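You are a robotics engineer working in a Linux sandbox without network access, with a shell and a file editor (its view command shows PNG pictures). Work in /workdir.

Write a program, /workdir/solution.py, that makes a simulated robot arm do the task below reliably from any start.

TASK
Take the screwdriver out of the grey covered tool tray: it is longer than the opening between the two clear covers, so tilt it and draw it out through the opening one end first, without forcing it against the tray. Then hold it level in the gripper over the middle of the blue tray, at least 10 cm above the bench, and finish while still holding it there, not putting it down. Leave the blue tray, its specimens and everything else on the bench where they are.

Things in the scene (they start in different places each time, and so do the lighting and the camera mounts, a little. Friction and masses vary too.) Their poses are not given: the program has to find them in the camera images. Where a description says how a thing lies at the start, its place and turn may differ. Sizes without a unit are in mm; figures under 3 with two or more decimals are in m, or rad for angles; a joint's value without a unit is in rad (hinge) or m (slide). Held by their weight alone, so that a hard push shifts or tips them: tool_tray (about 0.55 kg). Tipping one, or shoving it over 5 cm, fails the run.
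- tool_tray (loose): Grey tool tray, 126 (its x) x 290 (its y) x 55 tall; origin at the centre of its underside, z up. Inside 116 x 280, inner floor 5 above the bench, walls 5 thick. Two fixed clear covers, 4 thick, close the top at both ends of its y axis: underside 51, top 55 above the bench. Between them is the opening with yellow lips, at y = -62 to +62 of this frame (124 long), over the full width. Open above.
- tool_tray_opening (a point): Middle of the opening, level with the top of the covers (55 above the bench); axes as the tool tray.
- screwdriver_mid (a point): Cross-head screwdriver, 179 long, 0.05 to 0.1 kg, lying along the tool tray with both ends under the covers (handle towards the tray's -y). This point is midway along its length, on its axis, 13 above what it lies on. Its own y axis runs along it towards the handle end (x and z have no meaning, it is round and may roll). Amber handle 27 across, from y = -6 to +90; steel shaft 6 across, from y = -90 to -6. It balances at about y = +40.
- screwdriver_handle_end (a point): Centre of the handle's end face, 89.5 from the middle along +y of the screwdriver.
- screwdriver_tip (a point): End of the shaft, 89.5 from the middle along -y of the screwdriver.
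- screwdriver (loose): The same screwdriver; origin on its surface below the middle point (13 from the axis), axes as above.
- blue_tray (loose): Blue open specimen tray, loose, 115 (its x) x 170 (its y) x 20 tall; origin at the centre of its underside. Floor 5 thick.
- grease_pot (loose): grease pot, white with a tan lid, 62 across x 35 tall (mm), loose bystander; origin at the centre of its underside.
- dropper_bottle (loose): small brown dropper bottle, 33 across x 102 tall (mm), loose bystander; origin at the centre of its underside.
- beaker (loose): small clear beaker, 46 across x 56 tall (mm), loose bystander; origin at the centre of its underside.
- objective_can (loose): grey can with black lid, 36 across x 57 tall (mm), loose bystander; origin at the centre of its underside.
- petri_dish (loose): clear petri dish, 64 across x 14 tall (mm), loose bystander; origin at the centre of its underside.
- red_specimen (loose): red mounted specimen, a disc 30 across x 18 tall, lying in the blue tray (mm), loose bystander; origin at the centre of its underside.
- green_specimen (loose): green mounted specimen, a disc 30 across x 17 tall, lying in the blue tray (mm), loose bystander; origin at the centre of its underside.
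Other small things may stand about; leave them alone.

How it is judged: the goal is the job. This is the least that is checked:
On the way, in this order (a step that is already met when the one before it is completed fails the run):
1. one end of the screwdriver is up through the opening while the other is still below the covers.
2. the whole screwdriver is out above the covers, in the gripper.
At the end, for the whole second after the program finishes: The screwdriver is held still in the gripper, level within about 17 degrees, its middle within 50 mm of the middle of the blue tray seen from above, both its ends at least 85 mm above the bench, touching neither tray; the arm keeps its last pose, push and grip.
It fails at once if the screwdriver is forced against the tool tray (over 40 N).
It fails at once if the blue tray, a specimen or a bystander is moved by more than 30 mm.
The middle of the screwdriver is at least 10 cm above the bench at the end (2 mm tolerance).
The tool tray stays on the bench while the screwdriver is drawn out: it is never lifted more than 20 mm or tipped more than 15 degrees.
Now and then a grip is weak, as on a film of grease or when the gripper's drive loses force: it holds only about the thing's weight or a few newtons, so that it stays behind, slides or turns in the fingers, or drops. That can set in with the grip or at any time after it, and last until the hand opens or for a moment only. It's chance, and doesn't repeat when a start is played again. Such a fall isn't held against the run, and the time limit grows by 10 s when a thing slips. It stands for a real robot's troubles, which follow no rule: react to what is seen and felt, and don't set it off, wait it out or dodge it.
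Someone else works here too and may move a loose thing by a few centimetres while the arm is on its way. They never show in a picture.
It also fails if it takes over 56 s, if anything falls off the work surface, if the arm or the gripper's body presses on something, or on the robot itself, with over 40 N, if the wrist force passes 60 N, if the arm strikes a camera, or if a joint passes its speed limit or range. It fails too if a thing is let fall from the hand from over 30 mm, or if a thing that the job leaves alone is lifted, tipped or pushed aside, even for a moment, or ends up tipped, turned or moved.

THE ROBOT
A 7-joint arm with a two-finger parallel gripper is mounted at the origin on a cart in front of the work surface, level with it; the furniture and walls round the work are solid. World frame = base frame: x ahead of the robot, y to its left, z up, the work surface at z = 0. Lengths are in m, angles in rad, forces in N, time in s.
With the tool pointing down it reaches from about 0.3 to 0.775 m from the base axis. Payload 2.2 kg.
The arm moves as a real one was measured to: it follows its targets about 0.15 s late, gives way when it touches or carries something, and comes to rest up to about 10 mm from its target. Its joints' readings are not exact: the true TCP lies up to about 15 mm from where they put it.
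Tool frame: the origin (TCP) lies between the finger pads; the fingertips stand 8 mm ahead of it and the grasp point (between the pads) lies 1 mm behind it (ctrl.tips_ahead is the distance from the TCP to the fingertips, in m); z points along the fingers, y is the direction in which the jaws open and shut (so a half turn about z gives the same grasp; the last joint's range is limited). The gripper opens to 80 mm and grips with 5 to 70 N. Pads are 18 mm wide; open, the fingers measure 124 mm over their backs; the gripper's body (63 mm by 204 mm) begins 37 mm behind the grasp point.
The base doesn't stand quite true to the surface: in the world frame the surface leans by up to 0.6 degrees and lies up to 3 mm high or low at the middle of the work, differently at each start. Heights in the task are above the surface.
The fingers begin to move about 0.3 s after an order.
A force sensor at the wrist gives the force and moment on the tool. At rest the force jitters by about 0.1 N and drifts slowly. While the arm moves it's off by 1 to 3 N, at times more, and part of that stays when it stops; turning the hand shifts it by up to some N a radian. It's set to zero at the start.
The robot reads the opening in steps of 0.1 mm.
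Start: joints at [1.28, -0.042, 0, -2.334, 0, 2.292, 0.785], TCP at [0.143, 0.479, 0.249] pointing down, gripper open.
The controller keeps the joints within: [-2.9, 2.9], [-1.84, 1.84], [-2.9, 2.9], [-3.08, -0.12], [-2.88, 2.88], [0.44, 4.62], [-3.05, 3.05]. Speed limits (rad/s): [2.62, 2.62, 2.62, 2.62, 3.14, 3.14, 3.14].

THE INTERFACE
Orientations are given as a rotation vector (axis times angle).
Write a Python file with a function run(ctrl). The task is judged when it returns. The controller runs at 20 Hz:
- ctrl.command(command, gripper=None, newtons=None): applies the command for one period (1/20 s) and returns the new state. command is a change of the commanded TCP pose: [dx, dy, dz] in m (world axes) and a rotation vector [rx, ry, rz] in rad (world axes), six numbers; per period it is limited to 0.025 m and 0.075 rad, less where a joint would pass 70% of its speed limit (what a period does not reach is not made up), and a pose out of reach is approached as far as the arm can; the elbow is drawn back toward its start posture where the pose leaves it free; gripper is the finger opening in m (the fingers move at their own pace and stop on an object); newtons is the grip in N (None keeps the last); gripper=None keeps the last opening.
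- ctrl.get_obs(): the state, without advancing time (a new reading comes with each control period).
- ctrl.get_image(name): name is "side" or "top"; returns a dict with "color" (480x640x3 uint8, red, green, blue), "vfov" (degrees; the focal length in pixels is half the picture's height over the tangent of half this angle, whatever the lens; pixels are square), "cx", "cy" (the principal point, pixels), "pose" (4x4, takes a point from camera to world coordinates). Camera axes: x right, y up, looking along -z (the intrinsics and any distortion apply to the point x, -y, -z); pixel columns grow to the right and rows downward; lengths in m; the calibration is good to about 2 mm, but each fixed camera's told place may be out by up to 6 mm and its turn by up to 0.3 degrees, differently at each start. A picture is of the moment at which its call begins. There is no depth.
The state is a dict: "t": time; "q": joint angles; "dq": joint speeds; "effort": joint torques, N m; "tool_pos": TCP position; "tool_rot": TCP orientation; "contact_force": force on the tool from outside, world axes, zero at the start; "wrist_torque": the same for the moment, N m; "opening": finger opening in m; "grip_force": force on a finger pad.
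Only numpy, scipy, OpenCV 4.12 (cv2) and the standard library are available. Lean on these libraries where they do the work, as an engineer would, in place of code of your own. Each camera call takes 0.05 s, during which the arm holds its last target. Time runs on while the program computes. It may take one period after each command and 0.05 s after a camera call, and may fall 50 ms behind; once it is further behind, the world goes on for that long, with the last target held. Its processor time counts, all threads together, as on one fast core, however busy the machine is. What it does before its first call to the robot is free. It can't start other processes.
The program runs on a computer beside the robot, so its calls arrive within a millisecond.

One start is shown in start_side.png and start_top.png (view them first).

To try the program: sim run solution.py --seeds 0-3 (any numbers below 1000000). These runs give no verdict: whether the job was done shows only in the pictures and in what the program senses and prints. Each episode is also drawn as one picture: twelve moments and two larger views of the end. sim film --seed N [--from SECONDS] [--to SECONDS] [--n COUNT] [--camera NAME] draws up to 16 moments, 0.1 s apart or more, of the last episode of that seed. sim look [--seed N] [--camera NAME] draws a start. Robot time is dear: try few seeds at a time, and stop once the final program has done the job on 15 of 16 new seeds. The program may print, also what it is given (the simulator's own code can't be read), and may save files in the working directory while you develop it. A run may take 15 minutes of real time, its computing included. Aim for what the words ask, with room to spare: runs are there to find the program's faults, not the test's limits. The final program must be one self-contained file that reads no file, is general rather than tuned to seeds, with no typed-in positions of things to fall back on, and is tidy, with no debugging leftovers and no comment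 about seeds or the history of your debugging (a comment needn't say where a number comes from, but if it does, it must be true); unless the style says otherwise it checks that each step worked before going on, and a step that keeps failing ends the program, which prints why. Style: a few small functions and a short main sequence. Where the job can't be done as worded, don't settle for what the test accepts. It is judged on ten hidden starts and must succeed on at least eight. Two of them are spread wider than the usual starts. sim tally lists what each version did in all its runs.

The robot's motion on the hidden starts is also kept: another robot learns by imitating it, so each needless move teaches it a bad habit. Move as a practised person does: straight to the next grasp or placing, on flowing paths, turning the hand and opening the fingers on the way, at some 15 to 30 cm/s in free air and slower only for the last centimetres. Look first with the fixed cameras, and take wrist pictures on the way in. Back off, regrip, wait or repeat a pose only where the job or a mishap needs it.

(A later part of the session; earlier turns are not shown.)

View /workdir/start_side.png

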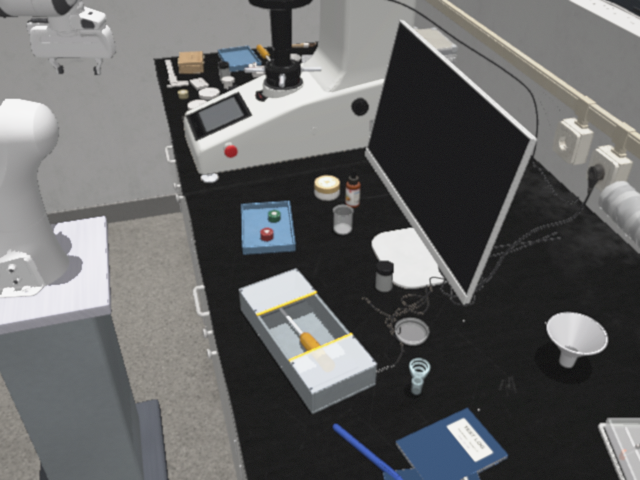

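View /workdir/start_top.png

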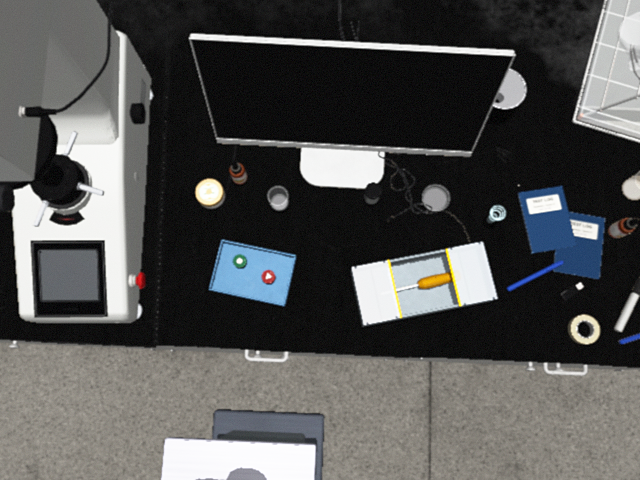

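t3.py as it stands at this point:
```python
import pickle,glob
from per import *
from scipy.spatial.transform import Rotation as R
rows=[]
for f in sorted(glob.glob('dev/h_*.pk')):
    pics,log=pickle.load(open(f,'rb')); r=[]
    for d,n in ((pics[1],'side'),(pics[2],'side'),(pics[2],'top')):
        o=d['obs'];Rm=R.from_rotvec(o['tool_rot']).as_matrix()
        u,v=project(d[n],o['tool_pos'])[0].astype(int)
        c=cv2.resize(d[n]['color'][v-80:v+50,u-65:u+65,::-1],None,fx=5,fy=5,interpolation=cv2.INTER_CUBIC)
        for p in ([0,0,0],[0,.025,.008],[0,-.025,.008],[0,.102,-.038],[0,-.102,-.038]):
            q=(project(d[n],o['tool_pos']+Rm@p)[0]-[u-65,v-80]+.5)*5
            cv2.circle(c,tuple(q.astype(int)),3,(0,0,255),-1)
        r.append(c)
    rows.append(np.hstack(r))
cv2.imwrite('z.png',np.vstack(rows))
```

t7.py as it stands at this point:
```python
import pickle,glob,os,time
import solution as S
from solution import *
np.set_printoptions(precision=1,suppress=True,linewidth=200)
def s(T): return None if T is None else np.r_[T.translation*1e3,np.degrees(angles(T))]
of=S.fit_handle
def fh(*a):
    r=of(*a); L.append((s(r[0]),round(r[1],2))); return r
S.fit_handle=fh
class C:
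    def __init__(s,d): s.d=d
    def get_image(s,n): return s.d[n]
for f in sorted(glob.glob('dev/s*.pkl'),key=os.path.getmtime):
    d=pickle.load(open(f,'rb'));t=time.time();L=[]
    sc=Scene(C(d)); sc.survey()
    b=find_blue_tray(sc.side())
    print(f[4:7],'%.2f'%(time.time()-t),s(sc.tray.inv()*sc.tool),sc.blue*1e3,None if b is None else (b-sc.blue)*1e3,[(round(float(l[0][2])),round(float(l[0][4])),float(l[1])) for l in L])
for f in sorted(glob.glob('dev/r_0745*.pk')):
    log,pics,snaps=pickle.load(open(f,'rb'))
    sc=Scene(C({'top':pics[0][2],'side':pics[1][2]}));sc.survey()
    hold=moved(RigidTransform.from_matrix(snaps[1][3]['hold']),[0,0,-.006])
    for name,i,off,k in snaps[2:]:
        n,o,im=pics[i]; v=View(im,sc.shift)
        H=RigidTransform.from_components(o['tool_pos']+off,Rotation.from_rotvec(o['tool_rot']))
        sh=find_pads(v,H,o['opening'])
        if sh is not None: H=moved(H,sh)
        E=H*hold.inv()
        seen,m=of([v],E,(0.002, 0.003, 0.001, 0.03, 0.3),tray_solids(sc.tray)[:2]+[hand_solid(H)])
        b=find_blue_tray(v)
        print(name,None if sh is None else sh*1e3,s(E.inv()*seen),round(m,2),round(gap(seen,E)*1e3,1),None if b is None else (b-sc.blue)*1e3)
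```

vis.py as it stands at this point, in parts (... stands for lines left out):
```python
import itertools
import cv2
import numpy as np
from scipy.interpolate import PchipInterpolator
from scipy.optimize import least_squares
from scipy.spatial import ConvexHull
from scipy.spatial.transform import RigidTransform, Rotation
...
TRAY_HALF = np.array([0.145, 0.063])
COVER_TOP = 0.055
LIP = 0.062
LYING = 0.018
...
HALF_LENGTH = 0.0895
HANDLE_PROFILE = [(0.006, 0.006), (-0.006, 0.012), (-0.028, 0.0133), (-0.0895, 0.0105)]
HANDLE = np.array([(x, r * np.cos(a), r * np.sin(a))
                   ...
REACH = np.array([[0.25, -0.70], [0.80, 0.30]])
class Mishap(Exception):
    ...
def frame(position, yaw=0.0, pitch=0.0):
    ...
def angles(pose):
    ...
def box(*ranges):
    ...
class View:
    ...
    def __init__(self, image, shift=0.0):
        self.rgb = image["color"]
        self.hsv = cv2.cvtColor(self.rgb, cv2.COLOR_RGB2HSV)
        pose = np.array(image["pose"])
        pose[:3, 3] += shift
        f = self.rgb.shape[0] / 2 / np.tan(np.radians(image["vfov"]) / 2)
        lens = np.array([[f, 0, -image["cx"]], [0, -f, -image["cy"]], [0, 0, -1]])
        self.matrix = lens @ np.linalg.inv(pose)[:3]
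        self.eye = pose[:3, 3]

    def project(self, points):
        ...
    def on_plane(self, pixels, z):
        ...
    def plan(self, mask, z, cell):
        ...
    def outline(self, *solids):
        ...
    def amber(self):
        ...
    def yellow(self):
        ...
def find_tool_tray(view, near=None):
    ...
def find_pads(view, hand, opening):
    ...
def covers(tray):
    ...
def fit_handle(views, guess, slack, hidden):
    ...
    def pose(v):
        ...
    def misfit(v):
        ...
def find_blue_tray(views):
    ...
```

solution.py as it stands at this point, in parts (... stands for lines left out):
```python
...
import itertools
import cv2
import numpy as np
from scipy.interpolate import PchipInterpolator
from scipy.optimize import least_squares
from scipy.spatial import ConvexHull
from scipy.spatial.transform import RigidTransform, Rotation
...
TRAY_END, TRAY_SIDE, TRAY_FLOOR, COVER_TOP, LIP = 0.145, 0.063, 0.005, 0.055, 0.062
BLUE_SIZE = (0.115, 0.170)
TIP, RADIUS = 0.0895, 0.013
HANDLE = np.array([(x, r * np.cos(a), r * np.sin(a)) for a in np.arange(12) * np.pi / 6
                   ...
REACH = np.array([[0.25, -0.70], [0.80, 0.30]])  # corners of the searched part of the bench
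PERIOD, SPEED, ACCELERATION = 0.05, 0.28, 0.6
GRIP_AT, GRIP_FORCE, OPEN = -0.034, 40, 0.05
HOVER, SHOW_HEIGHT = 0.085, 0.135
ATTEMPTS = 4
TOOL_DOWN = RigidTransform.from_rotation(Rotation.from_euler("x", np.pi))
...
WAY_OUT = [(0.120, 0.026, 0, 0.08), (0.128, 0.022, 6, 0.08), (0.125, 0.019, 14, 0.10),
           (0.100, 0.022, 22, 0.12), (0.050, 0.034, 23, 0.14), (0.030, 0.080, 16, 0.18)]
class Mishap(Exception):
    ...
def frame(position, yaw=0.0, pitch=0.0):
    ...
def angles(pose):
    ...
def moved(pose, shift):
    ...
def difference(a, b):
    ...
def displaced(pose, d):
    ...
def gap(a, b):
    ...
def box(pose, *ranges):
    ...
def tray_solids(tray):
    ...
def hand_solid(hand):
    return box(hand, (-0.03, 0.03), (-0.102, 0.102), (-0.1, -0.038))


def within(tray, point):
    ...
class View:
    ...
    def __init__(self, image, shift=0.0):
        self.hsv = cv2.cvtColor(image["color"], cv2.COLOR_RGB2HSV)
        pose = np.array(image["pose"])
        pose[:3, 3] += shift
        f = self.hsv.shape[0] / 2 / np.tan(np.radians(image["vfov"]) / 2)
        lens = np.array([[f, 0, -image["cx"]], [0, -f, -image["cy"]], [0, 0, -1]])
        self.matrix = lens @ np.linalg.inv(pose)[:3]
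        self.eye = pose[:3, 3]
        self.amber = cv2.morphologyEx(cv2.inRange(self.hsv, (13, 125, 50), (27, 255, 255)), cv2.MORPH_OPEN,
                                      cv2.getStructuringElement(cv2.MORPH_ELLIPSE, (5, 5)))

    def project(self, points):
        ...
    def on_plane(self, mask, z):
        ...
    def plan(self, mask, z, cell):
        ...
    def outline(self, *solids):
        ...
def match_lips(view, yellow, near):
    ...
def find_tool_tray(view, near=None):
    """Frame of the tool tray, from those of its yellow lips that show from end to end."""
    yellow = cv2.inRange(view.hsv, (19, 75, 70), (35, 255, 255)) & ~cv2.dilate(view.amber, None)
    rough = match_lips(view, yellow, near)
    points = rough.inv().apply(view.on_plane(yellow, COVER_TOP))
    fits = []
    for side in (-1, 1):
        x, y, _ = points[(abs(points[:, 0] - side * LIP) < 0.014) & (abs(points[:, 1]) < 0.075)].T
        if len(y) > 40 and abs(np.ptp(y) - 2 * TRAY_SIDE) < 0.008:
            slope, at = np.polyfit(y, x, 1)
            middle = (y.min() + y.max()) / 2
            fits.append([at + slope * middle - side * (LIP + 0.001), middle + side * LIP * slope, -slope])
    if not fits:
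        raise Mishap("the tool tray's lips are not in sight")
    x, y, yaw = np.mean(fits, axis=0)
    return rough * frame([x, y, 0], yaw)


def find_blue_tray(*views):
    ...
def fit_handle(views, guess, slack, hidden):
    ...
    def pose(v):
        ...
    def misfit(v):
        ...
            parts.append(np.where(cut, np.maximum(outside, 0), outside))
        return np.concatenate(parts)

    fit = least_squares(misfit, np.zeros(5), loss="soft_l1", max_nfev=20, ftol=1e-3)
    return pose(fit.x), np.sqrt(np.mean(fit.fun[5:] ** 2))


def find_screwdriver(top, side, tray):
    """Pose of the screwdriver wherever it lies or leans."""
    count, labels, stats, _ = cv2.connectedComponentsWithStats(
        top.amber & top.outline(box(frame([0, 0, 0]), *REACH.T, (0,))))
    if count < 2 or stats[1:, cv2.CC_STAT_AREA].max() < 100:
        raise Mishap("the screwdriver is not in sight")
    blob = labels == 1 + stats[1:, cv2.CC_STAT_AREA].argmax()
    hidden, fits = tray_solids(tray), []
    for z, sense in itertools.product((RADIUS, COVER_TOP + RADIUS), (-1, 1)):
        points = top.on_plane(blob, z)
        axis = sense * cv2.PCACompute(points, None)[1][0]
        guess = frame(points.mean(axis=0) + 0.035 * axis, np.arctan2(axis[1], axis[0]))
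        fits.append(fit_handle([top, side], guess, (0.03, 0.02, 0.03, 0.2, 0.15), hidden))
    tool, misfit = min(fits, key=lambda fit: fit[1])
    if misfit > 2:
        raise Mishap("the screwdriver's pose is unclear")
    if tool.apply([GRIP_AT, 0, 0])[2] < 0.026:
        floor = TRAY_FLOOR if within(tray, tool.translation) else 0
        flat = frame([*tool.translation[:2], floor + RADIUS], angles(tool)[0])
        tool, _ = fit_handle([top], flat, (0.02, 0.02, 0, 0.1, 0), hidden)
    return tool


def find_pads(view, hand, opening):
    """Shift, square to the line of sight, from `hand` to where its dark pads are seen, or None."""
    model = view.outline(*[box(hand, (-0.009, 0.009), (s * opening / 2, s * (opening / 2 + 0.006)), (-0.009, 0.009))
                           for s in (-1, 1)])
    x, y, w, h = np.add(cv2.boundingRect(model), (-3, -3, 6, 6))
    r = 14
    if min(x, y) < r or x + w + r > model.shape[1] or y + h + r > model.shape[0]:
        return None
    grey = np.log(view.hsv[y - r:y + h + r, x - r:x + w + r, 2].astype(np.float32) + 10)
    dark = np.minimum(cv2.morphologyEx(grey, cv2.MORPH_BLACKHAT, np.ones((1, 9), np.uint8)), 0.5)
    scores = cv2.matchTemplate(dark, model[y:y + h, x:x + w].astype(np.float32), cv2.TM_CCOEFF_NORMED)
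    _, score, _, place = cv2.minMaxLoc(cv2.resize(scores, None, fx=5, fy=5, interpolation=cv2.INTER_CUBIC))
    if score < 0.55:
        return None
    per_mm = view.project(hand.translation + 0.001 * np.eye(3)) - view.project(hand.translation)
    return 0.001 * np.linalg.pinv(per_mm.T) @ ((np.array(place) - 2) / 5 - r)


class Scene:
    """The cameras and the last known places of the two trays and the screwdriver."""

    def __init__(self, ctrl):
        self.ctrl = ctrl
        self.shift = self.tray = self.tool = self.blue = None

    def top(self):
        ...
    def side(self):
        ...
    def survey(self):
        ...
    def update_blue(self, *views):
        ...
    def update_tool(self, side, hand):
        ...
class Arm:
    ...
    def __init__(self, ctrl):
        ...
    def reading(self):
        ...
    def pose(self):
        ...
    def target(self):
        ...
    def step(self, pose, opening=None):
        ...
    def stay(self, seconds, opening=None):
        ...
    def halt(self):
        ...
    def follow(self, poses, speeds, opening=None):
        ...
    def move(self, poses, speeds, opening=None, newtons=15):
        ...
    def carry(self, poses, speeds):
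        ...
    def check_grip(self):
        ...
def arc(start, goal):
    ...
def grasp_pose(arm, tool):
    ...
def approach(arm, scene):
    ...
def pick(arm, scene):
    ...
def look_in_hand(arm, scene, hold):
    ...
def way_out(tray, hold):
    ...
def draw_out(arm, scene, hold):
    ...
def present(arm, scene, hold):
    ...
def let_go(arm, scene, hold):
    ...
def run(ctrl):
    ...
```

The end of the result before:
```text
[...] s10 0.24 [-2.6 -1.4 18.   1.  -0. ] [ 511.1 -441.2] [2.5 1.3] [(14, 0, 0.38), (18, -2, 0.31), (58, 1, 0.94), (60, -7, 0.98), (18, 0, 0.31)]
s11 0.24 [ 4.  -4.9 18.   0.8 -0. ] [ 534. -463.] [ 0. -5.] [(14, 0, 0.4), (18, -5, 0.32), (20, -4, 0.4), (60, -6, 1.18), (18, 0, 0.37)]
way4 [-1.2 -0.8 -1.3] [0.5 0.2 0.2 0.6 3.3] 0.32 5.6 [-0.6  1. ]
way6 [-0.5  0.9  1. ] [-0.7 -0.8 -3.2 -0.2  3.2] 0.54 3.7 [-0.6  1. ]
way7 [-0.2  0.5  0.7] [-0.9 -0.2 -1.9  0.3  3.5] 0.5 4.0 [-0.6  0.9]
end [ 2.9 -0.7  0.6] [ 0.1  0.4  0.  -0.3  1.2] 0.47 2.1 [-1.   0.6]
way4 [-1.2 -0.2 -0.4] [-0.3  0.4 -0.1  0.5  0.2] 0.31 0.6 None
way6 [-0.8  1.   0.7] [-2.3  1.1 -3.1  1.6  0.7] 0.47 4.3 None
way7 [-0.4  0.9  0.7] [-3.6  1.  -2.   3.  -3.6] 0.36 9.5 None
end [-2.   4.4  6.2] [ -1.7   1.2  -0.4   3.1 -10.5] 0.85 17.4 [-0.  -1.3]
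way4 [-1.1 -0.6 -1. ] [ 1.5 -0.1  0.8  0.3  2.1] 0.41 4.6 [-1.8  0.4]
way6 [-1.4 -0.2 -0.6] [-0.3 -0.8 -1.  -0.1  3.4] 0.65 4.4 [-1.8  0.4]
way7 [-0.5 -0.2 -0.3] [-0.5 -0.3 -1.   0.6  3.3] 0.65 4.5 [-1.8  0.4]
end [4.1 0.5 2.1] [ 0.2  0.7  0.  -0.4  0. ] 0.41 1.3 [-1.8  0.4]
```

```bash
cd /workdir; cat > t8.py <<'E'
import pickle,glob,sys
from solution import *
np.set_printoptions(precision=3,suppress=True,linewidth=200)
rows=[]
for f in sorted(glob.glob('dev/r_0745*.pk')):
    log,pics,snaps=pickle.load(open(f,'rb'))
    shift=snaps[0][3]['shift'];r=[]
    for name,i,off,k in snaps[2:]:
        n,o,im=pics[i]; v=View(im,shift)
        H=RigidTransform.from_components(o['tool_pos']+off,Rotation.from_rotvec(o['tool_rot']))
        H=moved(H,find_pads(v,H,o['opening']))
        W=30;sc=8
        u,w=v.project(H.translation).astype(int)
        c=cv2.resize(im['color'][w-W:w+W,u-W:u+W,::-1],None,fx=sc,fy=sc,interpolation=cv2.INTER_CUBIC)
        tr=lambda p:((v.project(p)-[u-W,w-W]+.5)*sc).astype(np.int32)
        op=o['opening']
        for P in [box(H, (-0.009, 0.009), (s * op / 2, s * (op / 2 + 0.006)), (-0.009, 0.009)) for s in (-1, 1)]+[hand_solid(H)]:
            cv2.polylines(c,[cv2.convexHull(tr(P))],True,(255,0,0))
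        r.append(c)
    rows.append(np.hstack(r))
    print([(round(o['t'],1),round(o['opening']*1e3,1),round(o['grip_force'])) for c,g,n,o in log[100::8]])
cv2.imwrite('z.png',np.vstack(rows))
E
python3 t8.py
```

View /workdir/z.png

```text
[(5.4, 26.2, 43), (5.8, 26.2, 40), (6.3, 26.2, 40), (6.8, 26.2, 40), (7.2, 26.2, 40), (7.7, 26.2, 40), (8.2, 26.2, 40), (8.6, 26.2, 40), (9.0, 26.2, 40), (9.4, 26.2, 40), (9.8, 26.2, 40)]
[(5.3, 50.0, 4), (5.7, 43.9, 4), (6.2, 26.4, 40), (6.6, 26.3, 39), (7.1, 26.3, 39), (7.6, 26.3, 39), (8.0, 26.3, 39), (8.5, 26.3, 39), (9.0, 26.3, 39), (9.4, 26.3, 39), (9.8, 26.3, 39), (10.2, 26.3, 39), (10.6, 26.3, 39), (11.0, 26.3, 39)]
[(5.4, 26.2, 40), (5.9, 26.2, 40), (6.3, 26.2, 40), (6.8, 26.2, 40), (7.3, 26.2, 40), (7.8, 26.2, 40), (8.2, 26.2, 40), (8.6, 26.2, 40), (9.0, 26.2, 40), (9.4, 26.2, 40), (9.8, 26.2, 40)]
```

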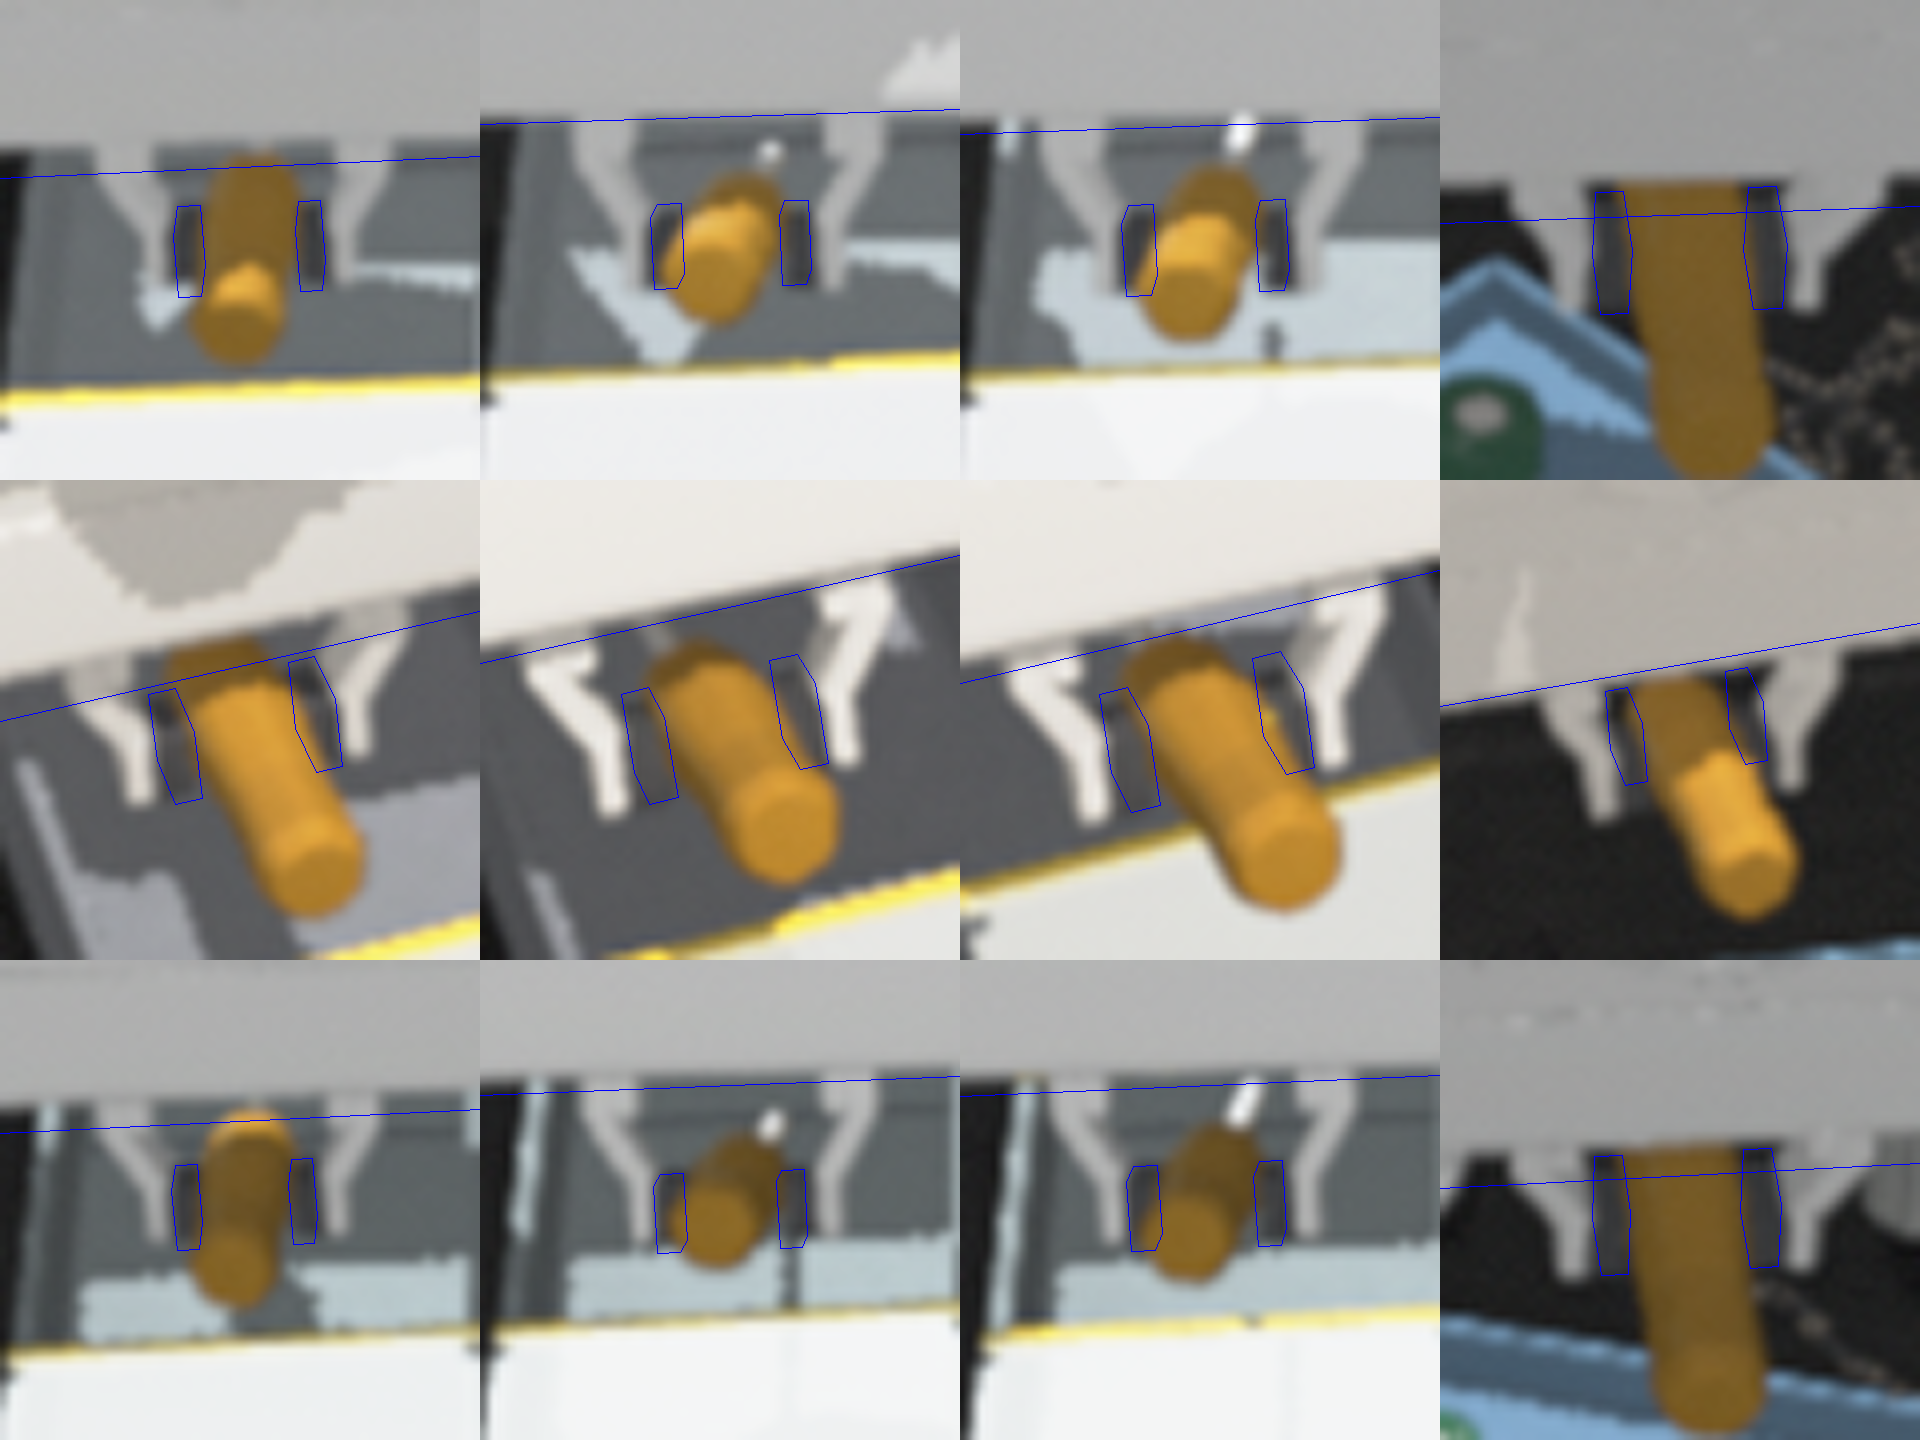

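```bash
cd /workdir; python3 - <<'E'
s=open('solution.py').read()
a=s.index("def find_pads"); b=s.index("class Scene")
s=s[:a]+'''def find_fingers(view, hand, opening):
    """Shift, square to the line of sight, from `hand` to where its fingers are seen, or None."""
    def shape(*sections):
        return view.outline(*[np.vstack([box(hand, (-0.009, 0.009), s * (opening / 2 + np.array(across)), (z,))
                                         for across, z in sections]) for s in (-1, 1)]).astype(np.float32)

    pads = shape(((0, 0.006), 0.008), ((0, 0.006), -0.009))
    backs = np.maximum(shape(((0.008, 0.012), 0.008), ((0.008, 0.012), -0.010)),
                       shape(((0.008, 0.013), -0.010), ((0.016, 0.025), -0.024)))
    x, y, w, h = np.add(cv2.boundingRect(np.uint8(pads + backs > 0)), (-3, -3, 6, 6))
    r = 14
    if min(x, y) < r or x + w + r > pads.shape[1] or y + h + r > pads.shape[0]:
        return None
    grey = np.log(view.hsv[y - r:y + h + r, x - r:x + w + r, 2].astype(np.float32) + 10)
    scores = 0
    for model, stripes in ((pads, cv2.MORPH_BLACKHAT), (backs, cv2.MORPH_TOPHAT)):
        contrast = np.minimum(cv2.morphologyEx(grey, stripes, np.ones((1, 9), np.uint8)), 0.8)
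        scores += cv2.matchTemplate(contrast, model[y:y + h, x:x + w], cv2.TM_CCOEFF_NORMED) / 2
    _, score, _, place = cv2.minMaxLoc(cv2.resize(scores, None, fx=5, fy=5, interpolation=cv2.INTER_CUBIC))
    print('   score %.2f'%score)
    if score < 0.3:
        return None
    per_mm = view.project(hand.translation + 0.001 * np.eye(3)) - view.project(hand.translation)
    return 0.001 * np.linalg.pinv(per_mm.T) @ ((np.array(place) - 2) / 5 - r)


'''+s[b:]
s=s.replace("find_pads","find_fingers")
s=s.replace("(-0.03, 0.03), (-0.102, 0.102), (-0.1, -0.038)","(-0.022, 0.022), (-0.102, 0.102), (-0.1, -0.038)")
s=s.replace('''def find_screwdriver(''','''def shaft_support(view, tool):
    """How much of a thin bright line shows where this pose has its shaft, from 0 to 1."""
    grid = box(tool, np.linspace(0.012, 0.05, 12), np.linspace(-0.009, 0.009, 7), (0,))
    pixels = view.project(grid).reshape(12, 7, 2).astype(np.float32)
    grey = cv2.remap(view.hsv[..., 2].astype(np.float32), pixels, None, cv2.INTER_LINEAR)
    return np.clip((grey[:, 2:5].max(axis=1) - grey[:, [0, 6]].max(axis=1)) / 15, 0, 1).mean()


def find_screwdriver(''')
s=s.replace("key=lambda fit: fit[1])","key=lambda fit: fit[1] - 0.5 * shaft_support(top, fit[0]))")
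open('solution.py','w').write(s)
E
sed -i 's/find_pads/find_fingers/' t7.py t8.py
sed -i 's/round(float(l\[0\]\[2\])),round(float(l\[0\]\[4\])),float(l\[1\]))/round(float(l[0][2])),round(float(l[0][4])),float(l[1]),round(float(shaft_support(sc.top(),l[2])),2))/; s/round(r\[1\],2)))/round(r[1],2),r[0]))/' t7.py
cat >> t7.py <<'E'
for f in sorted(glob.glob('dev/h_*.pk')):
    pics,log=pickle.load(open(f,'rb'))
    sc=Scene(C(pics[0]));sc.survey()
    for d in pics[1:]:
        o=d['obs'];v=View(d['side'],sc.shift)
        H=RigidTransform.from_components(o['tool_pos'],Rotation.from_rotvec(o['tool_rot']))
        sh=find_fingers(v,H,o['opening']); L=[]; t0=sc.tool
        print(sh*1e3, s(sc.tray.inv()*find_tool_tray(v,sc.tray)),end=' '); sc.update_tool(v,moved(H,sh)); print(s(t0.inv()*L[0][2]),L[0][1])
E
python3 t7.py; python3 t8.py >/dev/null
```

View /workdir/z.png

```text
s0_ 0.26 [ 3.7 -4.7 18.   2.7 -0. ] [ 600.7 -399.8] [-0.7  0.9] [(17, -1, 0.47, 0.03), (18, -4, 0.39, 1.0), (21, -4, 0.47, 0.03), (19, -4, 0.39, 1.0), (18, 0, 0.44, 1.0)]
s1_ 0.26 [-3.7  4.1 18.   0.  -0. ] [515.4 -78.1] [-0.8  0.6] [(17, 0, 0.47, 0.01), (20, -18, 0.43, 1.0), (20, -3, 0.47, 0.01), (20, -9, 0.45, 1.0), (18, 0, 0.5, 1.0)]
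s2_ 0.25 [-5.7 -2.3 18.  -1.3 -0. ] [510.1  -2.1] [-0.  -1.1] [(16, 0, 0.44, 0.04), (18, 3, 0.3, 1.0), (44, -20, 0.43, 0.03), (85, 1, 1.38, 1.0), (18, 0, 0.31, 1.0)]
s3_ 0.25 [-0.2 -2.  18.   0.2 -0. ] [ 577.8 -365.3] [-1.8  0.4] [(15, 0, 0.38, 0.01), (19, -2, 0.4, 1.0), (27, -8, 0.38, 0.01), (19, -3, 0.4, 1.0), (18, 0, 0.45, 1.0)]
s4_ 0.23 [ 5.5  0.1 18.  -0.7 -0. ] [ 584.5 -402.6] [3.2 0.9] [(13, 0, 0.5, 0.03), (18, -5, 0.4, 0.83), (20, -4, 0.5, 0.03), (18, -6, 0.4, 0.84), (18, 0, 0.43, 0.83)]
s5_ 0.24 [ 1.6 -5.8 18.   0.4 -0. ] [629.8  29.7] [-2.2  9.2] [(11, 4, 0.47, 0.02), (20, 0, 0.46, 1.0), (30, -10, 0.47, 0.01), (75, 3, 1.33, 0.83), (18, 0, 0.52, 1.0)]
s6_ 0.23 [-8.4  4.4 18.  -3.4 -0. ] [ 531.5 -371.7] [-4.5  0.8] [(15, -1, 0.4, 0.01), (-20, -2, 0.32, 1.0), (56, -3, 0.4, 0.02), (-3, -2, 0.34, 1.0), (18, 0, 0.39, 1.0)]
s7_ 0.25 [-4.9  0.9 18.  -0.6 -0. ] [502.4 -82.3] [0.5 5.9] [(17, 0, 0.42, 0.02), (19, -3, 0.43, 1.0), (19, -2, 0.42, 0.02), (83, 2, 1.45, 0.23), (18, 0, 0.43, 0.99)]
s8_ 0.24 [-4.8 -0.3 18.  -2.7 -0. ] [ 532.3 -348.1] [-2.1  4.7] [(17, -1, 0.37, 0.02), (19, -4, 0.3, 1.0), (65, 1, 1.17, 0.02), (64, -4, 1.2, 1.0), (18, 0, 0.34, 1.0)]
s9_ 0.25 [-2.6  1.5 18.  -2.5 -0. ] [459.1  47.4] [-3.3  1.6] [(17, -1, 0.48, 0.01), (19, -6, 0.36, 1.0), (21, -4, 0.48, 0.02), (19, -7, 0.36, 1.0), (18, 0, 0.39, 1.0)]
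s10 0.24 [-2.6 -1.4 18.   1.  -0. ] [ 511.1 -441.2] [2.5 1.3] [(14, 0, 0.38, 0.01), (18, -2, 0.31, 1.0), (58, 1, 0.94, 0.02), (60, -7, 0.98, 1.0), (18, 0, 0.31, 1.0)]
s11 0.23 [ 4.  -4.9 18.   0.8 -0. ] [ 534. -463.] [ 0. -5.] [(14, 0, 0.4, 0.05), (18, -5, 0.32, 1.0), (20, -4, 0.4, 0.04), (60, -6, 1.18, 1.0), (18, 0, 0.37, 1.0)]
   score 0.73
way4 [-1.1 -0.5 -1. ] [-0.1  0.1 -0.2  0.5  3.4] 0.35 5.3 [-0.6  1. ]
   score 0.64
way6 [-0.6  0.6  0.7] [-0.7 -0.8 -2.8 -0.2  3.3] 0.54 3.4 [-0.6  1. ]
   score 0.58
way7 [0.5 0.4 0.6] [-0.9  0.5 -1.8  0.3  3.6] 0.49 4.0 [-0.6  0.9]
   score 0.57
end [ 2.3 -2.3 -1.4] [ 0.3  0.   0.1 -0.6  3.7] 0.47 6.0 [-1.   0.6]
   score 0.71
way4 [-1.6 -1.4 -1.7] [ 0.1 -0.1  0.1  0.3  1.4] 0.32 2.4 None
   score 0.74
way6 [-1.2 -0.4 -0.6] [-1.7  0.7 -1.3  1.6  0.8] 0.47 2.6 None
   score 0.71
way7 [-0.7 -1.3 -1.3] [-1.2  0.4 -0.6  2.7 -2.6] 0.35 6.3 None
   score 0.69
end [-1.8 -1.4 -2.7] [-0.2 -0.2  0.1  1.5 -1.7] 0.78 3.6 [-0.  -1.3]
   score 0.63
way4 [-0.4  0.3  0.4] [0.4 0.3 0.1 0.2 1.6] 0.4 2.7 [-1.8  0.4]
   score 0.50
way6 [0.2 0.5 0.7] [-0.5  0.4 -2.4 -0.1  3.2] 0.66 2.9 [-1.8  0.4]
   score 0.48
way7 [0.6 0.6 1. ] [-0.7  0.5 -2.3  0.6  3.2] 0.66 2.9 [-1.8  0.4]
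   score 0.61
end [ 3.8 -1.5 -0.2] [ 0.3  0.4  0.1 -0.9  2.9] 0.42 5.0 [-1.8  0.4]
   score 0.57
[-0.4 -3.4 -5. ] [ 0.1  1.   0.  -0.7 -0. ] [ 1.4  0.5  0.  -0.  -0. ] 0.23
   score 0.68
[-1.  -2.7 -3.9] [-0.1 -0.5  0.  -0.7 -0. ] [ 1.5  0.1  0.   0.  -0. ] 0.26
   score 0.54
[-1.  -0.5 -1. ] [ 0.9 -0.   0.   0.4 -0. ] [ 0.9  0.7  0.  -0.  -0. ] 0.16
   score 0.58
Traceback (most recent call last):
  File "/workdir/t7.py", line 38, in <module>
    print(sh*1e3, s(sc.tray.inv()*find_tool_tray(v,sc.tray)),end=' '); sc.update_tool(v,moved(H,sh)); print(s(t0.inv()*L[0][2]),L[0][1])
                                  ~~~~~~~~~~~~~~^^^^^^^^^^^
  File "/workdir/solution.py", line 163, in find_tool_tray
    raise Mishap("the tool tray's lips are not in sight")
solution.Mishap: the tool tray's lips are not in sight
```

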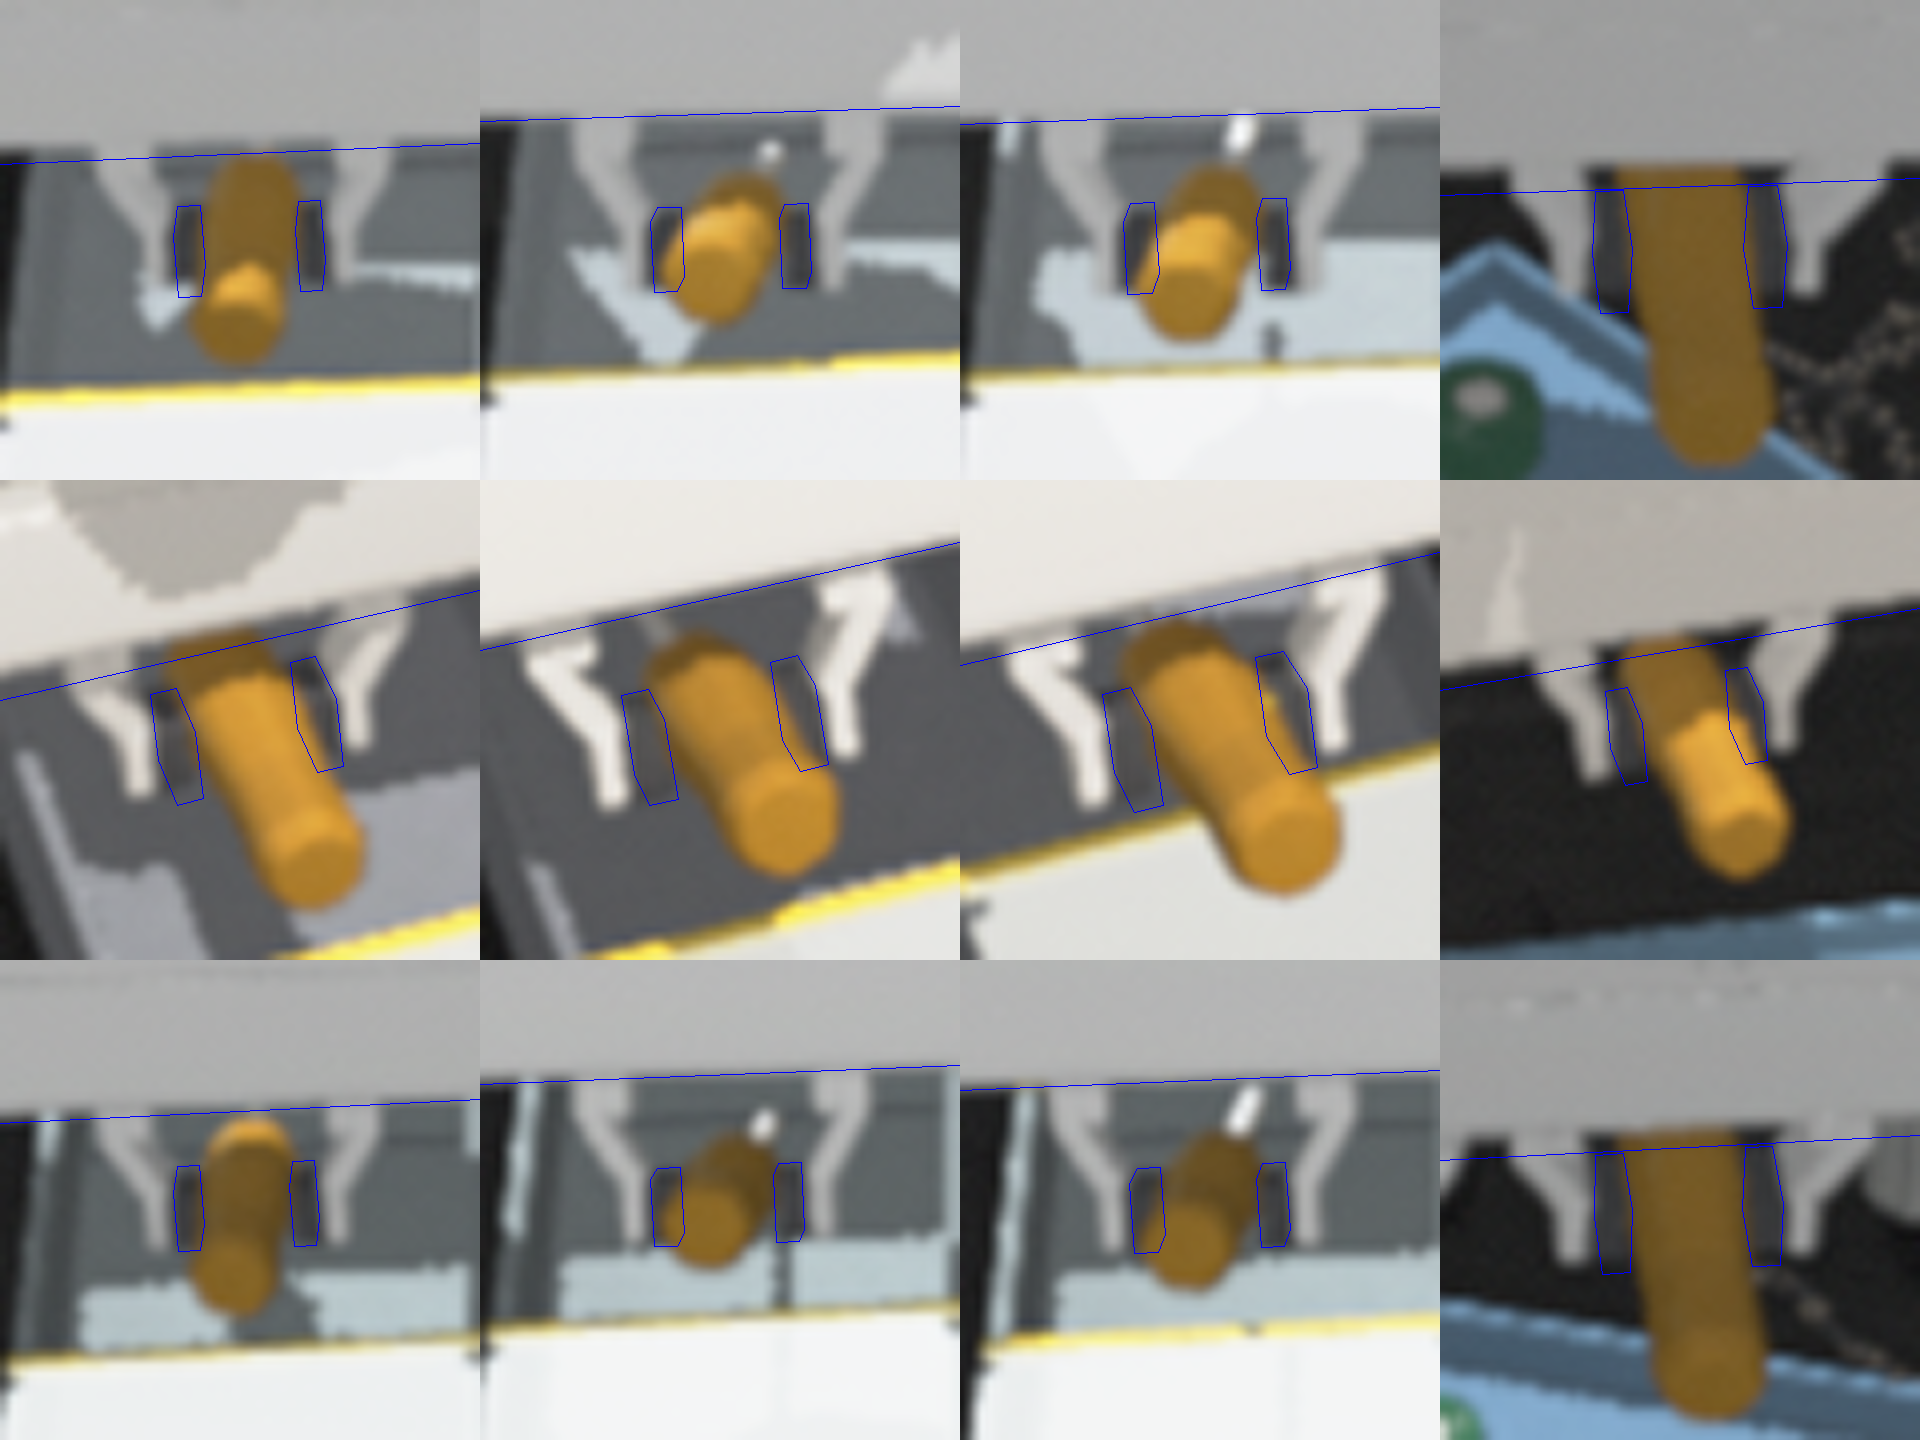

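```bash
cd /workdir; cat > t9.py <<'E'
import pickle
from solution import *
np.set_printoptions(linewidth=250)
pics,log=pickle.load(open('dev/h_-11.pk','rb'))
v=View(pics[2]['side']);T=find_tool_tray(View(pics[0]['side']))
u,w=v.project(T.apply([-LIP,0,.055])).astype(int)
y=cv2.inRange(v.hsv, (19, 75, 70), (35, 255, 255))
for c in range(3): print(v.hsv[w-3:w+5,u-32:u+32:3,c])
ims=[pics[2]['side']['color'][...,::-1],cv2.merge([y]*3),cv2.merge([v.amber]*3)]
cv2.imwrite('z.png',np.hstack([cv2.resize(i[w-50:w+20,u-45:u+45],None,fx=6,fy=6,interpolation=0) for i in ims]))
E
python3 t9.py
```

View /workdir/z.png

```text
[[120  90  98  95  93  95  95  95  95  96  93  19  20  19  70  95  95  96  97  95  98  98]
 [ 60 110  94  96  96  94  96  97  95  95  66  20  20  19  35  96  98  95  95  94  93  95]
 [ 60  98  94 100  96  95  95  95  97  96  37  19  20  19  26  90  90  90  81  45  30  37]
 [  0 110  94  95  99  97  94  94  90  88  24  19  20  20  24  31  29  27  27  26  26  27]
 [ 60  34  45  25  37  90  53  36  33  28  24  21  20  22  25  27  27  27  30  30  28  30]
 [135  24  26  25  24  26  25  26  26  27  27  27  29  30  28  30  30  30  40  50  43  48]
 [120  24  25  26  27  28  26  30  30  30  28  28  30  30  30  90  75  90  90  90  96  95]
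 [120  27  28  28  30  30  40  45  75  75  30  27  26  26  60 105  90  90  90  90  98 100]]
[[  8  21  22  21  21  23  22  22  23  24  12 167 182 184   9  23  24  24  23  24  25  24]
 [  8  18  23  17  20  21  21  23  23  23   7 172 181 185   9  25  25  24  23  22  18  19]
 [ 15  22  21  21  24  23  22  23  23  24  13 175 181 186  25  18  16  15  14  17  41  26]
 [  0  16  24  21  24  23  21  19  16  16  37 178 182 182  75  41  47  46  41  54  74  49]
 [  8  34  12  37  18  14  14  24  35  48  91 129 100  90  80  68  68  47  19  18  30  29]
 [ 15 114  88 104  94  47  50  63  70  71  74  52  23  22  20  14  15   8   3   3   8  11]
 [  8  89  71  72  60  42  19  17  17  15  18  15   9   8   4   2   2   1   1   2   6  12]
 [  8  44  21  17  11   7   3   2   2   2   4  10   8   8   1   2   1   1   1   1   4  11]]
[[ 33  36  92  73 121 197 197 197 199 201 187 217 221 188 176 202 203 201 204 203 164  86]
 [ 34  42  90  73 130 195 195 197 199 201 179 217 222 187 162 204 205 202 202 199 156  81]
 [ 34  46  87  74 151 197 196 197 199 202 176 219 220 184 154 193 192 190 179 177 148  87]
 [ 32  47  86  73 140 196 192 191 191 191 174 215 200 167 153 179 179 183 179 184 189 109]
 [ 34  53  85  83 126 181 170 169 175 180 183 197 189 181 192 214 219 226 231 232 228 125]
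 [ 33  83 125 137 171 178 178 189 200 216 222 227 232 231 234 238 240 242 244 244 227 115]
 [ 32 126 200 210 227 227 233 234 235 239 240 242 244 242 240 245 245 245 245 245 231 124]
 [ 32 151 236 238 241 242 244 244 244 245 243 245 245 243 240 246 245 245 245 245 242 138]]
```

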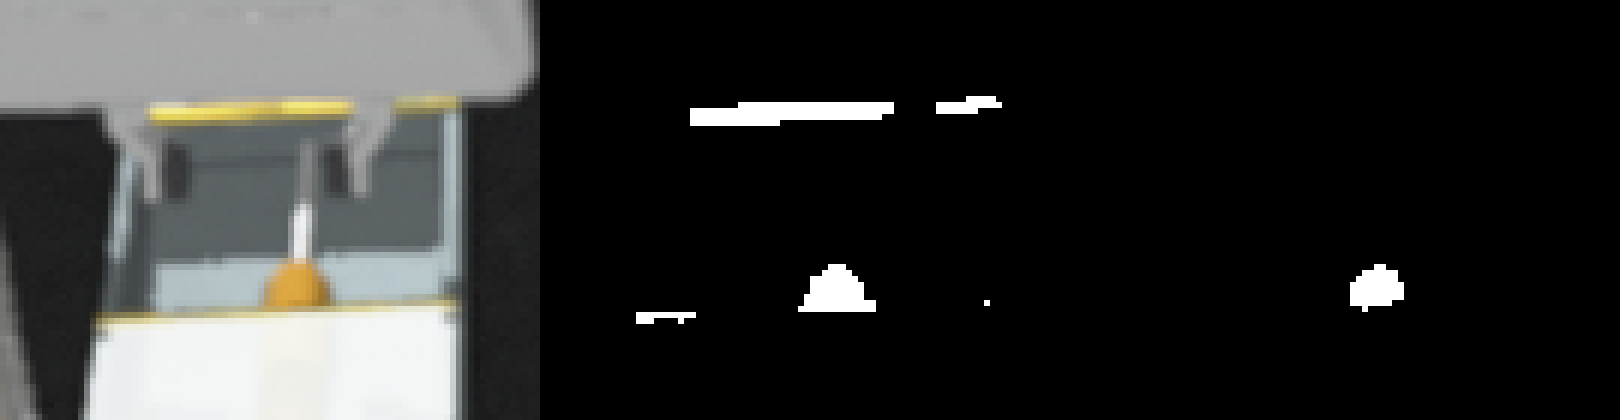

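```bash
cd /workdir; python3 - <<'E'
s=open('solution.py').read()
s=s.replace('''    yellow = cv2.inRange(view.hsv, (19, 75, 70), (35, 255, 255)) & ~cv2.dilate(view.amber, None)
''','''    red, green, blue = cv2.split(view.rgb)
    ridge = cv2.morphologyEx(cv2.subtract(cv2.min(red, green), blue), cv2.MORPH_TOPHAT, np.ones((7, 7), np.uint8))
    strong = np.uint8(ridge > np.maximum(18, 0.45 * cv2.dilate(ridge, None))) * 255
    yellow = strong & cv2.inRange(view.hsv, (19, 25, 60), (40, 255, 255)) & ~cv2.dilate(view.amber, None, iterations=2)
''')
s=s.replace('''        self.hsv = cv2.cvtColor(image["color"], cv2.COLOR_RGB2HSV)''','''        self.rgb = image["color"]
        self.hsv = cv2.cvtColor(self.rgb, cv2.COLOR_RGB2HSV)''')
s=s.replace("shape(((0.008, 0.012), 0.008),","shape(((0.008, 0.012), 0.006),")
a=s.index("    hidden, fits = tray_solids(tray), []"); b=s.index("def find_fingers")
s=s[:a]+'''    hidden, fits = tray_solids(tray), []
    lying = RADIUS + (TRAY_FLOOR if within(tray, top.on_plane(blob, RADIUS).mean(axis=0)) else 0)
    for raised, sense in itertools.product((0, 1), (-1, 1)):
        points = top.on_plane(blob, COVER_TOP if raised else lying)
        axis = sense * cv2.PCACompute(points, None)[1][0]
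        guess = frame(points.mean(axis=0) + 0.035 * axis, np.arctan2(axis[1], axis[0]))
        tool, misfit = fit_handle([top, side], guess, (0.03, 0.02, 0.02 * raised, 0.2, 0.15 * raised), hidden)
        fits.append((misfit + 0.5 * raised - 0.5 * shaft_support(top, tool), tool))
    cost, tool = min(fits, key=lambda fit: fit[0])
    if cost > 2:
        raise Mishap("the screwdriver's pose is unclear")
    if tool.apply([GRIP_AT, 0, 0])[2] < lying + 0.008:
        flat = frame([*tool.translation[:2], lying], angles(tool)[0])
        tool, _ = fit_handle([top], flat, (0.02, 0.02, 0, 0.1, 0), hidden)
    return tool


'''+s[b:]
s=s.replace("    print('   score %.2f'%score)\n","")
s=s.replace("abs(np.ptp(y) - 2 * TRAY_SIDE) < 0.008","abs(np.ptp(y) - 2 * TRAY_SIDE) < 0.009")
open('solution.py','w').write(s)
E
sed -i "s/print(f\[4:7\],/print(f[4:7],s(sc.tray),sc.shift*1e3,/" t7.py; python3 t7.py
```

```text
s0_ [ 476.4 -105.2    0.    74.2   -0. ] [ 7.9 -3.2  0. ] 0.43 [ 3.5 -4.7 18.   2.7 -0. ] [ 600.7 -399.8] [0.6 0.4] [(18, 0, 0.55, 0.02), (18, 0, 0.41, 1.0), (23, -6, 0.47, 0.02), (18, -4, 0.4, 1.0), (18, 0, 0.44, 1.0)]
s1_ [ 441.6 -367.7    0.    92.6   -0. ] [-2.   4.8  0. ] 0.41 [-3.7  4.2 18.   0.  -0. ] [515.4 -78.1] [-0.6  0.3] [(18, 0, 0.49, 0.01), (18, 0, 0.47, 1.0), (21, -4, 0.46, 0.01), (20, -7, 0.44, 1.0), (18, 0, 0.5, 1.0)]
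s2_ [ 459.6 -383.9    0.    90.5   -0. ] [-6.2 12.4  0. ] 0.40 [-5.7 -2.3 18.  -1.3 -0. ] [510.1  -2.1] [ 0.  -1.4] [(18, 0, 0.52, 0.02), (18, 0, 0.31, 1.0), (22, -5, 0.45, 0.02), (82, 3, 1.38, 1.0), (18, 0, 0.31, 1.0)]
s3_ [447.7 -12.3   0.   76.9  -0. ] [ 3.1 -6.8  0. ] 0.40 [-0.3 -1.3 18.   0.1 -0. ] [ 577.8 -365.3] [-0.7 -0.1] [(18, 0, 0.46, 0.01), (18, 0, 0.41, 1.0), (25, -7, 0.36, 0.01), (18, -3, 0.41, 1.0), (18, 0, 0.45, 1.0)]
s4_ [ 489.8 -114.6    0.    76.3   -0. ] [-2.7  0.6  0. ] 0.40 [ 5.5 -0.5 18.  -0.7 -0. ] [ 584.5 -402.6] [2.7 0.5] [(18, 0, 0.6, 0.02), (18, 0, 0.41, 0.83), (23, -6, 0.5, 0.02), (18, -6, 0.39, 0.84), (18, 0, 0.43, 0.83)]
s5_ [ 431.4 -252.6    0.    82.9   -0. ] [ 2.1 -1.   0. ] 0.26 [ 1.7 -5.3 18.   0.3 -0. ] [629.8  29.7] [-0.   8.2] [(18, 0, 0.55, 0.02), (18, 0, 0.48, 1.0), (23, -6, 0.47, 0.02), (19, -1, 0.48, 1.0), (18, 0, 0.52, 1.0)]
s6_ [441.6  48.6   0.   86.1  -0. ] [ -6.1 -12.2   0. ] 0.24 [-8.5  5.4 18.  -3.5 -0. ] [ 531.5 -371.7] [-3.2  0.4] [(18, 0, 0.4, 0.02), (18, 0, 0.39, 1.0), (51, -3, 0.4, 0.04), (23, -2, 0.39, 1.0), (18, 0, 0.39, 1.0)]
s7_ [ 441.7 -381.2    0.    81.2   -0. ] [ 5.8 -0.6  0. ] 0.27 [-4.8  1.  18.  -0.7 -0. ] [502.4 -82.3] [0.5 4.9] [(18, 0, 0.46, 0.02), (18, 0, 0.45, 1.0), (22, -5, 0.43, 0.02), (78, 5, 1.47, 0.19), (18, 0, 0.44, 0.98)]
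s8_ [474.1 -26.7   0.   99.1  -0. ] [-1.   8.7  0. ] 0.24 [-4.8  0.2 18.  -2.8 -0. ] [ 532.3 -348.1] [-1.2  4.4] [(18, 0, 0.46, 0.01), (18, 0, 0.32, 1.0), (28, -8, 0.37, 0.01), (62, -4, 1.22, 1.0), (18, 0, 0.34, 1.0)]
s9_ [ 547.3 -309.1    0.    98.7   -0. ] [11.9 -0.1  0. ] 0.29 [-2.4  1.6 18.  -2.6 -0. ] [459.1  47.4] [-2.9  1. ] [(18, 0, 0.52, 0.02), (18, 0, 0.38, 1.0), (22, -5, 0.49, 0.02), (19, -5, 0.37, 1.0), (18, 0, 0.39, 1.0)]
s10 [510.  -45.1   0.   74.9  -0. ] [-7.8 -3.7  0. ] 0.23 [-2.7 -0.6 18.   1.1 -0. ] [ 511.1 -441.2] [2.2 0.7] [(18, 0, 0.53, 0.01), (18, 0, 0.31, 1.0), (57, 2, 0.95, 0.06), (59, -5, 0.99, 1.0), (18, 0, 0.31, 1.0)]
s11 [522.4  -5.4   0.   78.6  -0. ] [  2.2 -12.1   0. ] 0.23 [ 4.2 -5.4 18.   0.6 -0. ] [ 534. -463.] [ 0.6 -3.3] [(18, 0, 0.48, 0.04), (18, 0, 0.35, 1.0), (24, -6, 0.4, 0.04), (56, -6, 1.24, 1.0), (18, 0, 0.37, 1.0)]
way4 [-0.2 -0.5 -0.7] [-0.6 -0.2 -0.5  0.5  3.4] 0.37 5.0 [0.5 0.6]
way6 [0.9 0.3 0.6] [-0.7 -0.3 -2.8 -0.2  3.3] 0.54 3.4 [0.5 0.6]
way7 [ 1.2 -0.   0.2] [-0.8  0.2 -1.6  0.3  3.5] 0.49 4.2 [0.6 0.4]
end [ 3.4 -3.2 -1.8] [ 0.2  0.1  0.1 -0.7  4.2] 0.47 6.9 [0.4 0.1]
way4 [-1.3 -1.8 -1.9] [ 0.1 -0.   0.1  0.3  1.6] 0.33 2.7 None
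way6 [-0.9 -0.8 -0.9] [-1.6  0.8 -1.2  1.6  0.8] 0.47 2.4 None
way7 [-0.5 -1.6 -1.5] [-0.9  0.5 -0.5  2.8 -2.7] 0.35 6.3 None
end [-1.5 -1.8 -3.1] [-0.  -0.1  0.2  1.4 -1.5] 0.78 3.2 [ 0.  -2.2]
way4 [ 0.9 -0.2 -0.1] [0.6 0.4 0.3 0.2 1.7] 0.4 3.1 [-0.5 -0.1]
way6 [ 1.2 -0.5 -0.5] [-0.5  0.4 -1.3 -0.1  3.3] 0.65 4.0 [-0.6 -0.2]
way7 [ 1.7 -0.1  0.2] [-0.7  0.5 -1.7  0.6  3.2] 0.66 3.5 [-0.6 -0.2]
end [ 4.7 -2.1 -0.4] [ 0.4  0.3  0.1 -0.8  3.1] 0.42 5.2 [-0.5 -0.1]
[-0.3 -3.1 -4.7] [-0.2 -0.2  0.  -0.2 -0. ] [ 1.1 -0.3  0.  -0.  -0. ] 0.23
[-0.2 -3.1 -4.3] [-0.7 -1.1  0.  -0.2 -0. ] [ 1.2 -0.7  0.   0.  -0. ] 0.26
[ 0.1 -0.9 -1.4] [ 0.1 -0.4  0.   0.5 -0. ] [ 0.5 -0.5  0.  -0.  -0. ] 0.17
[-0.5 -1.6 -2.5] [-1.6 -0.8  0.   0.3 -0. ] [ 0.5 -0.5  0.  -0.  -0. ] 0.17
[-6.6  3.4  2. ] [-0.2 -0.4  0.  -0.5 -0. ] [ 0.9 -0.7  0.  -0.  -0. ] 0.38
[-6.6  3.8  2.2] [-0.2 -0.8  0.  -0.7 -0. ] [ 0.6 -0.8  0.  -0.  -0. ] 0.3
```

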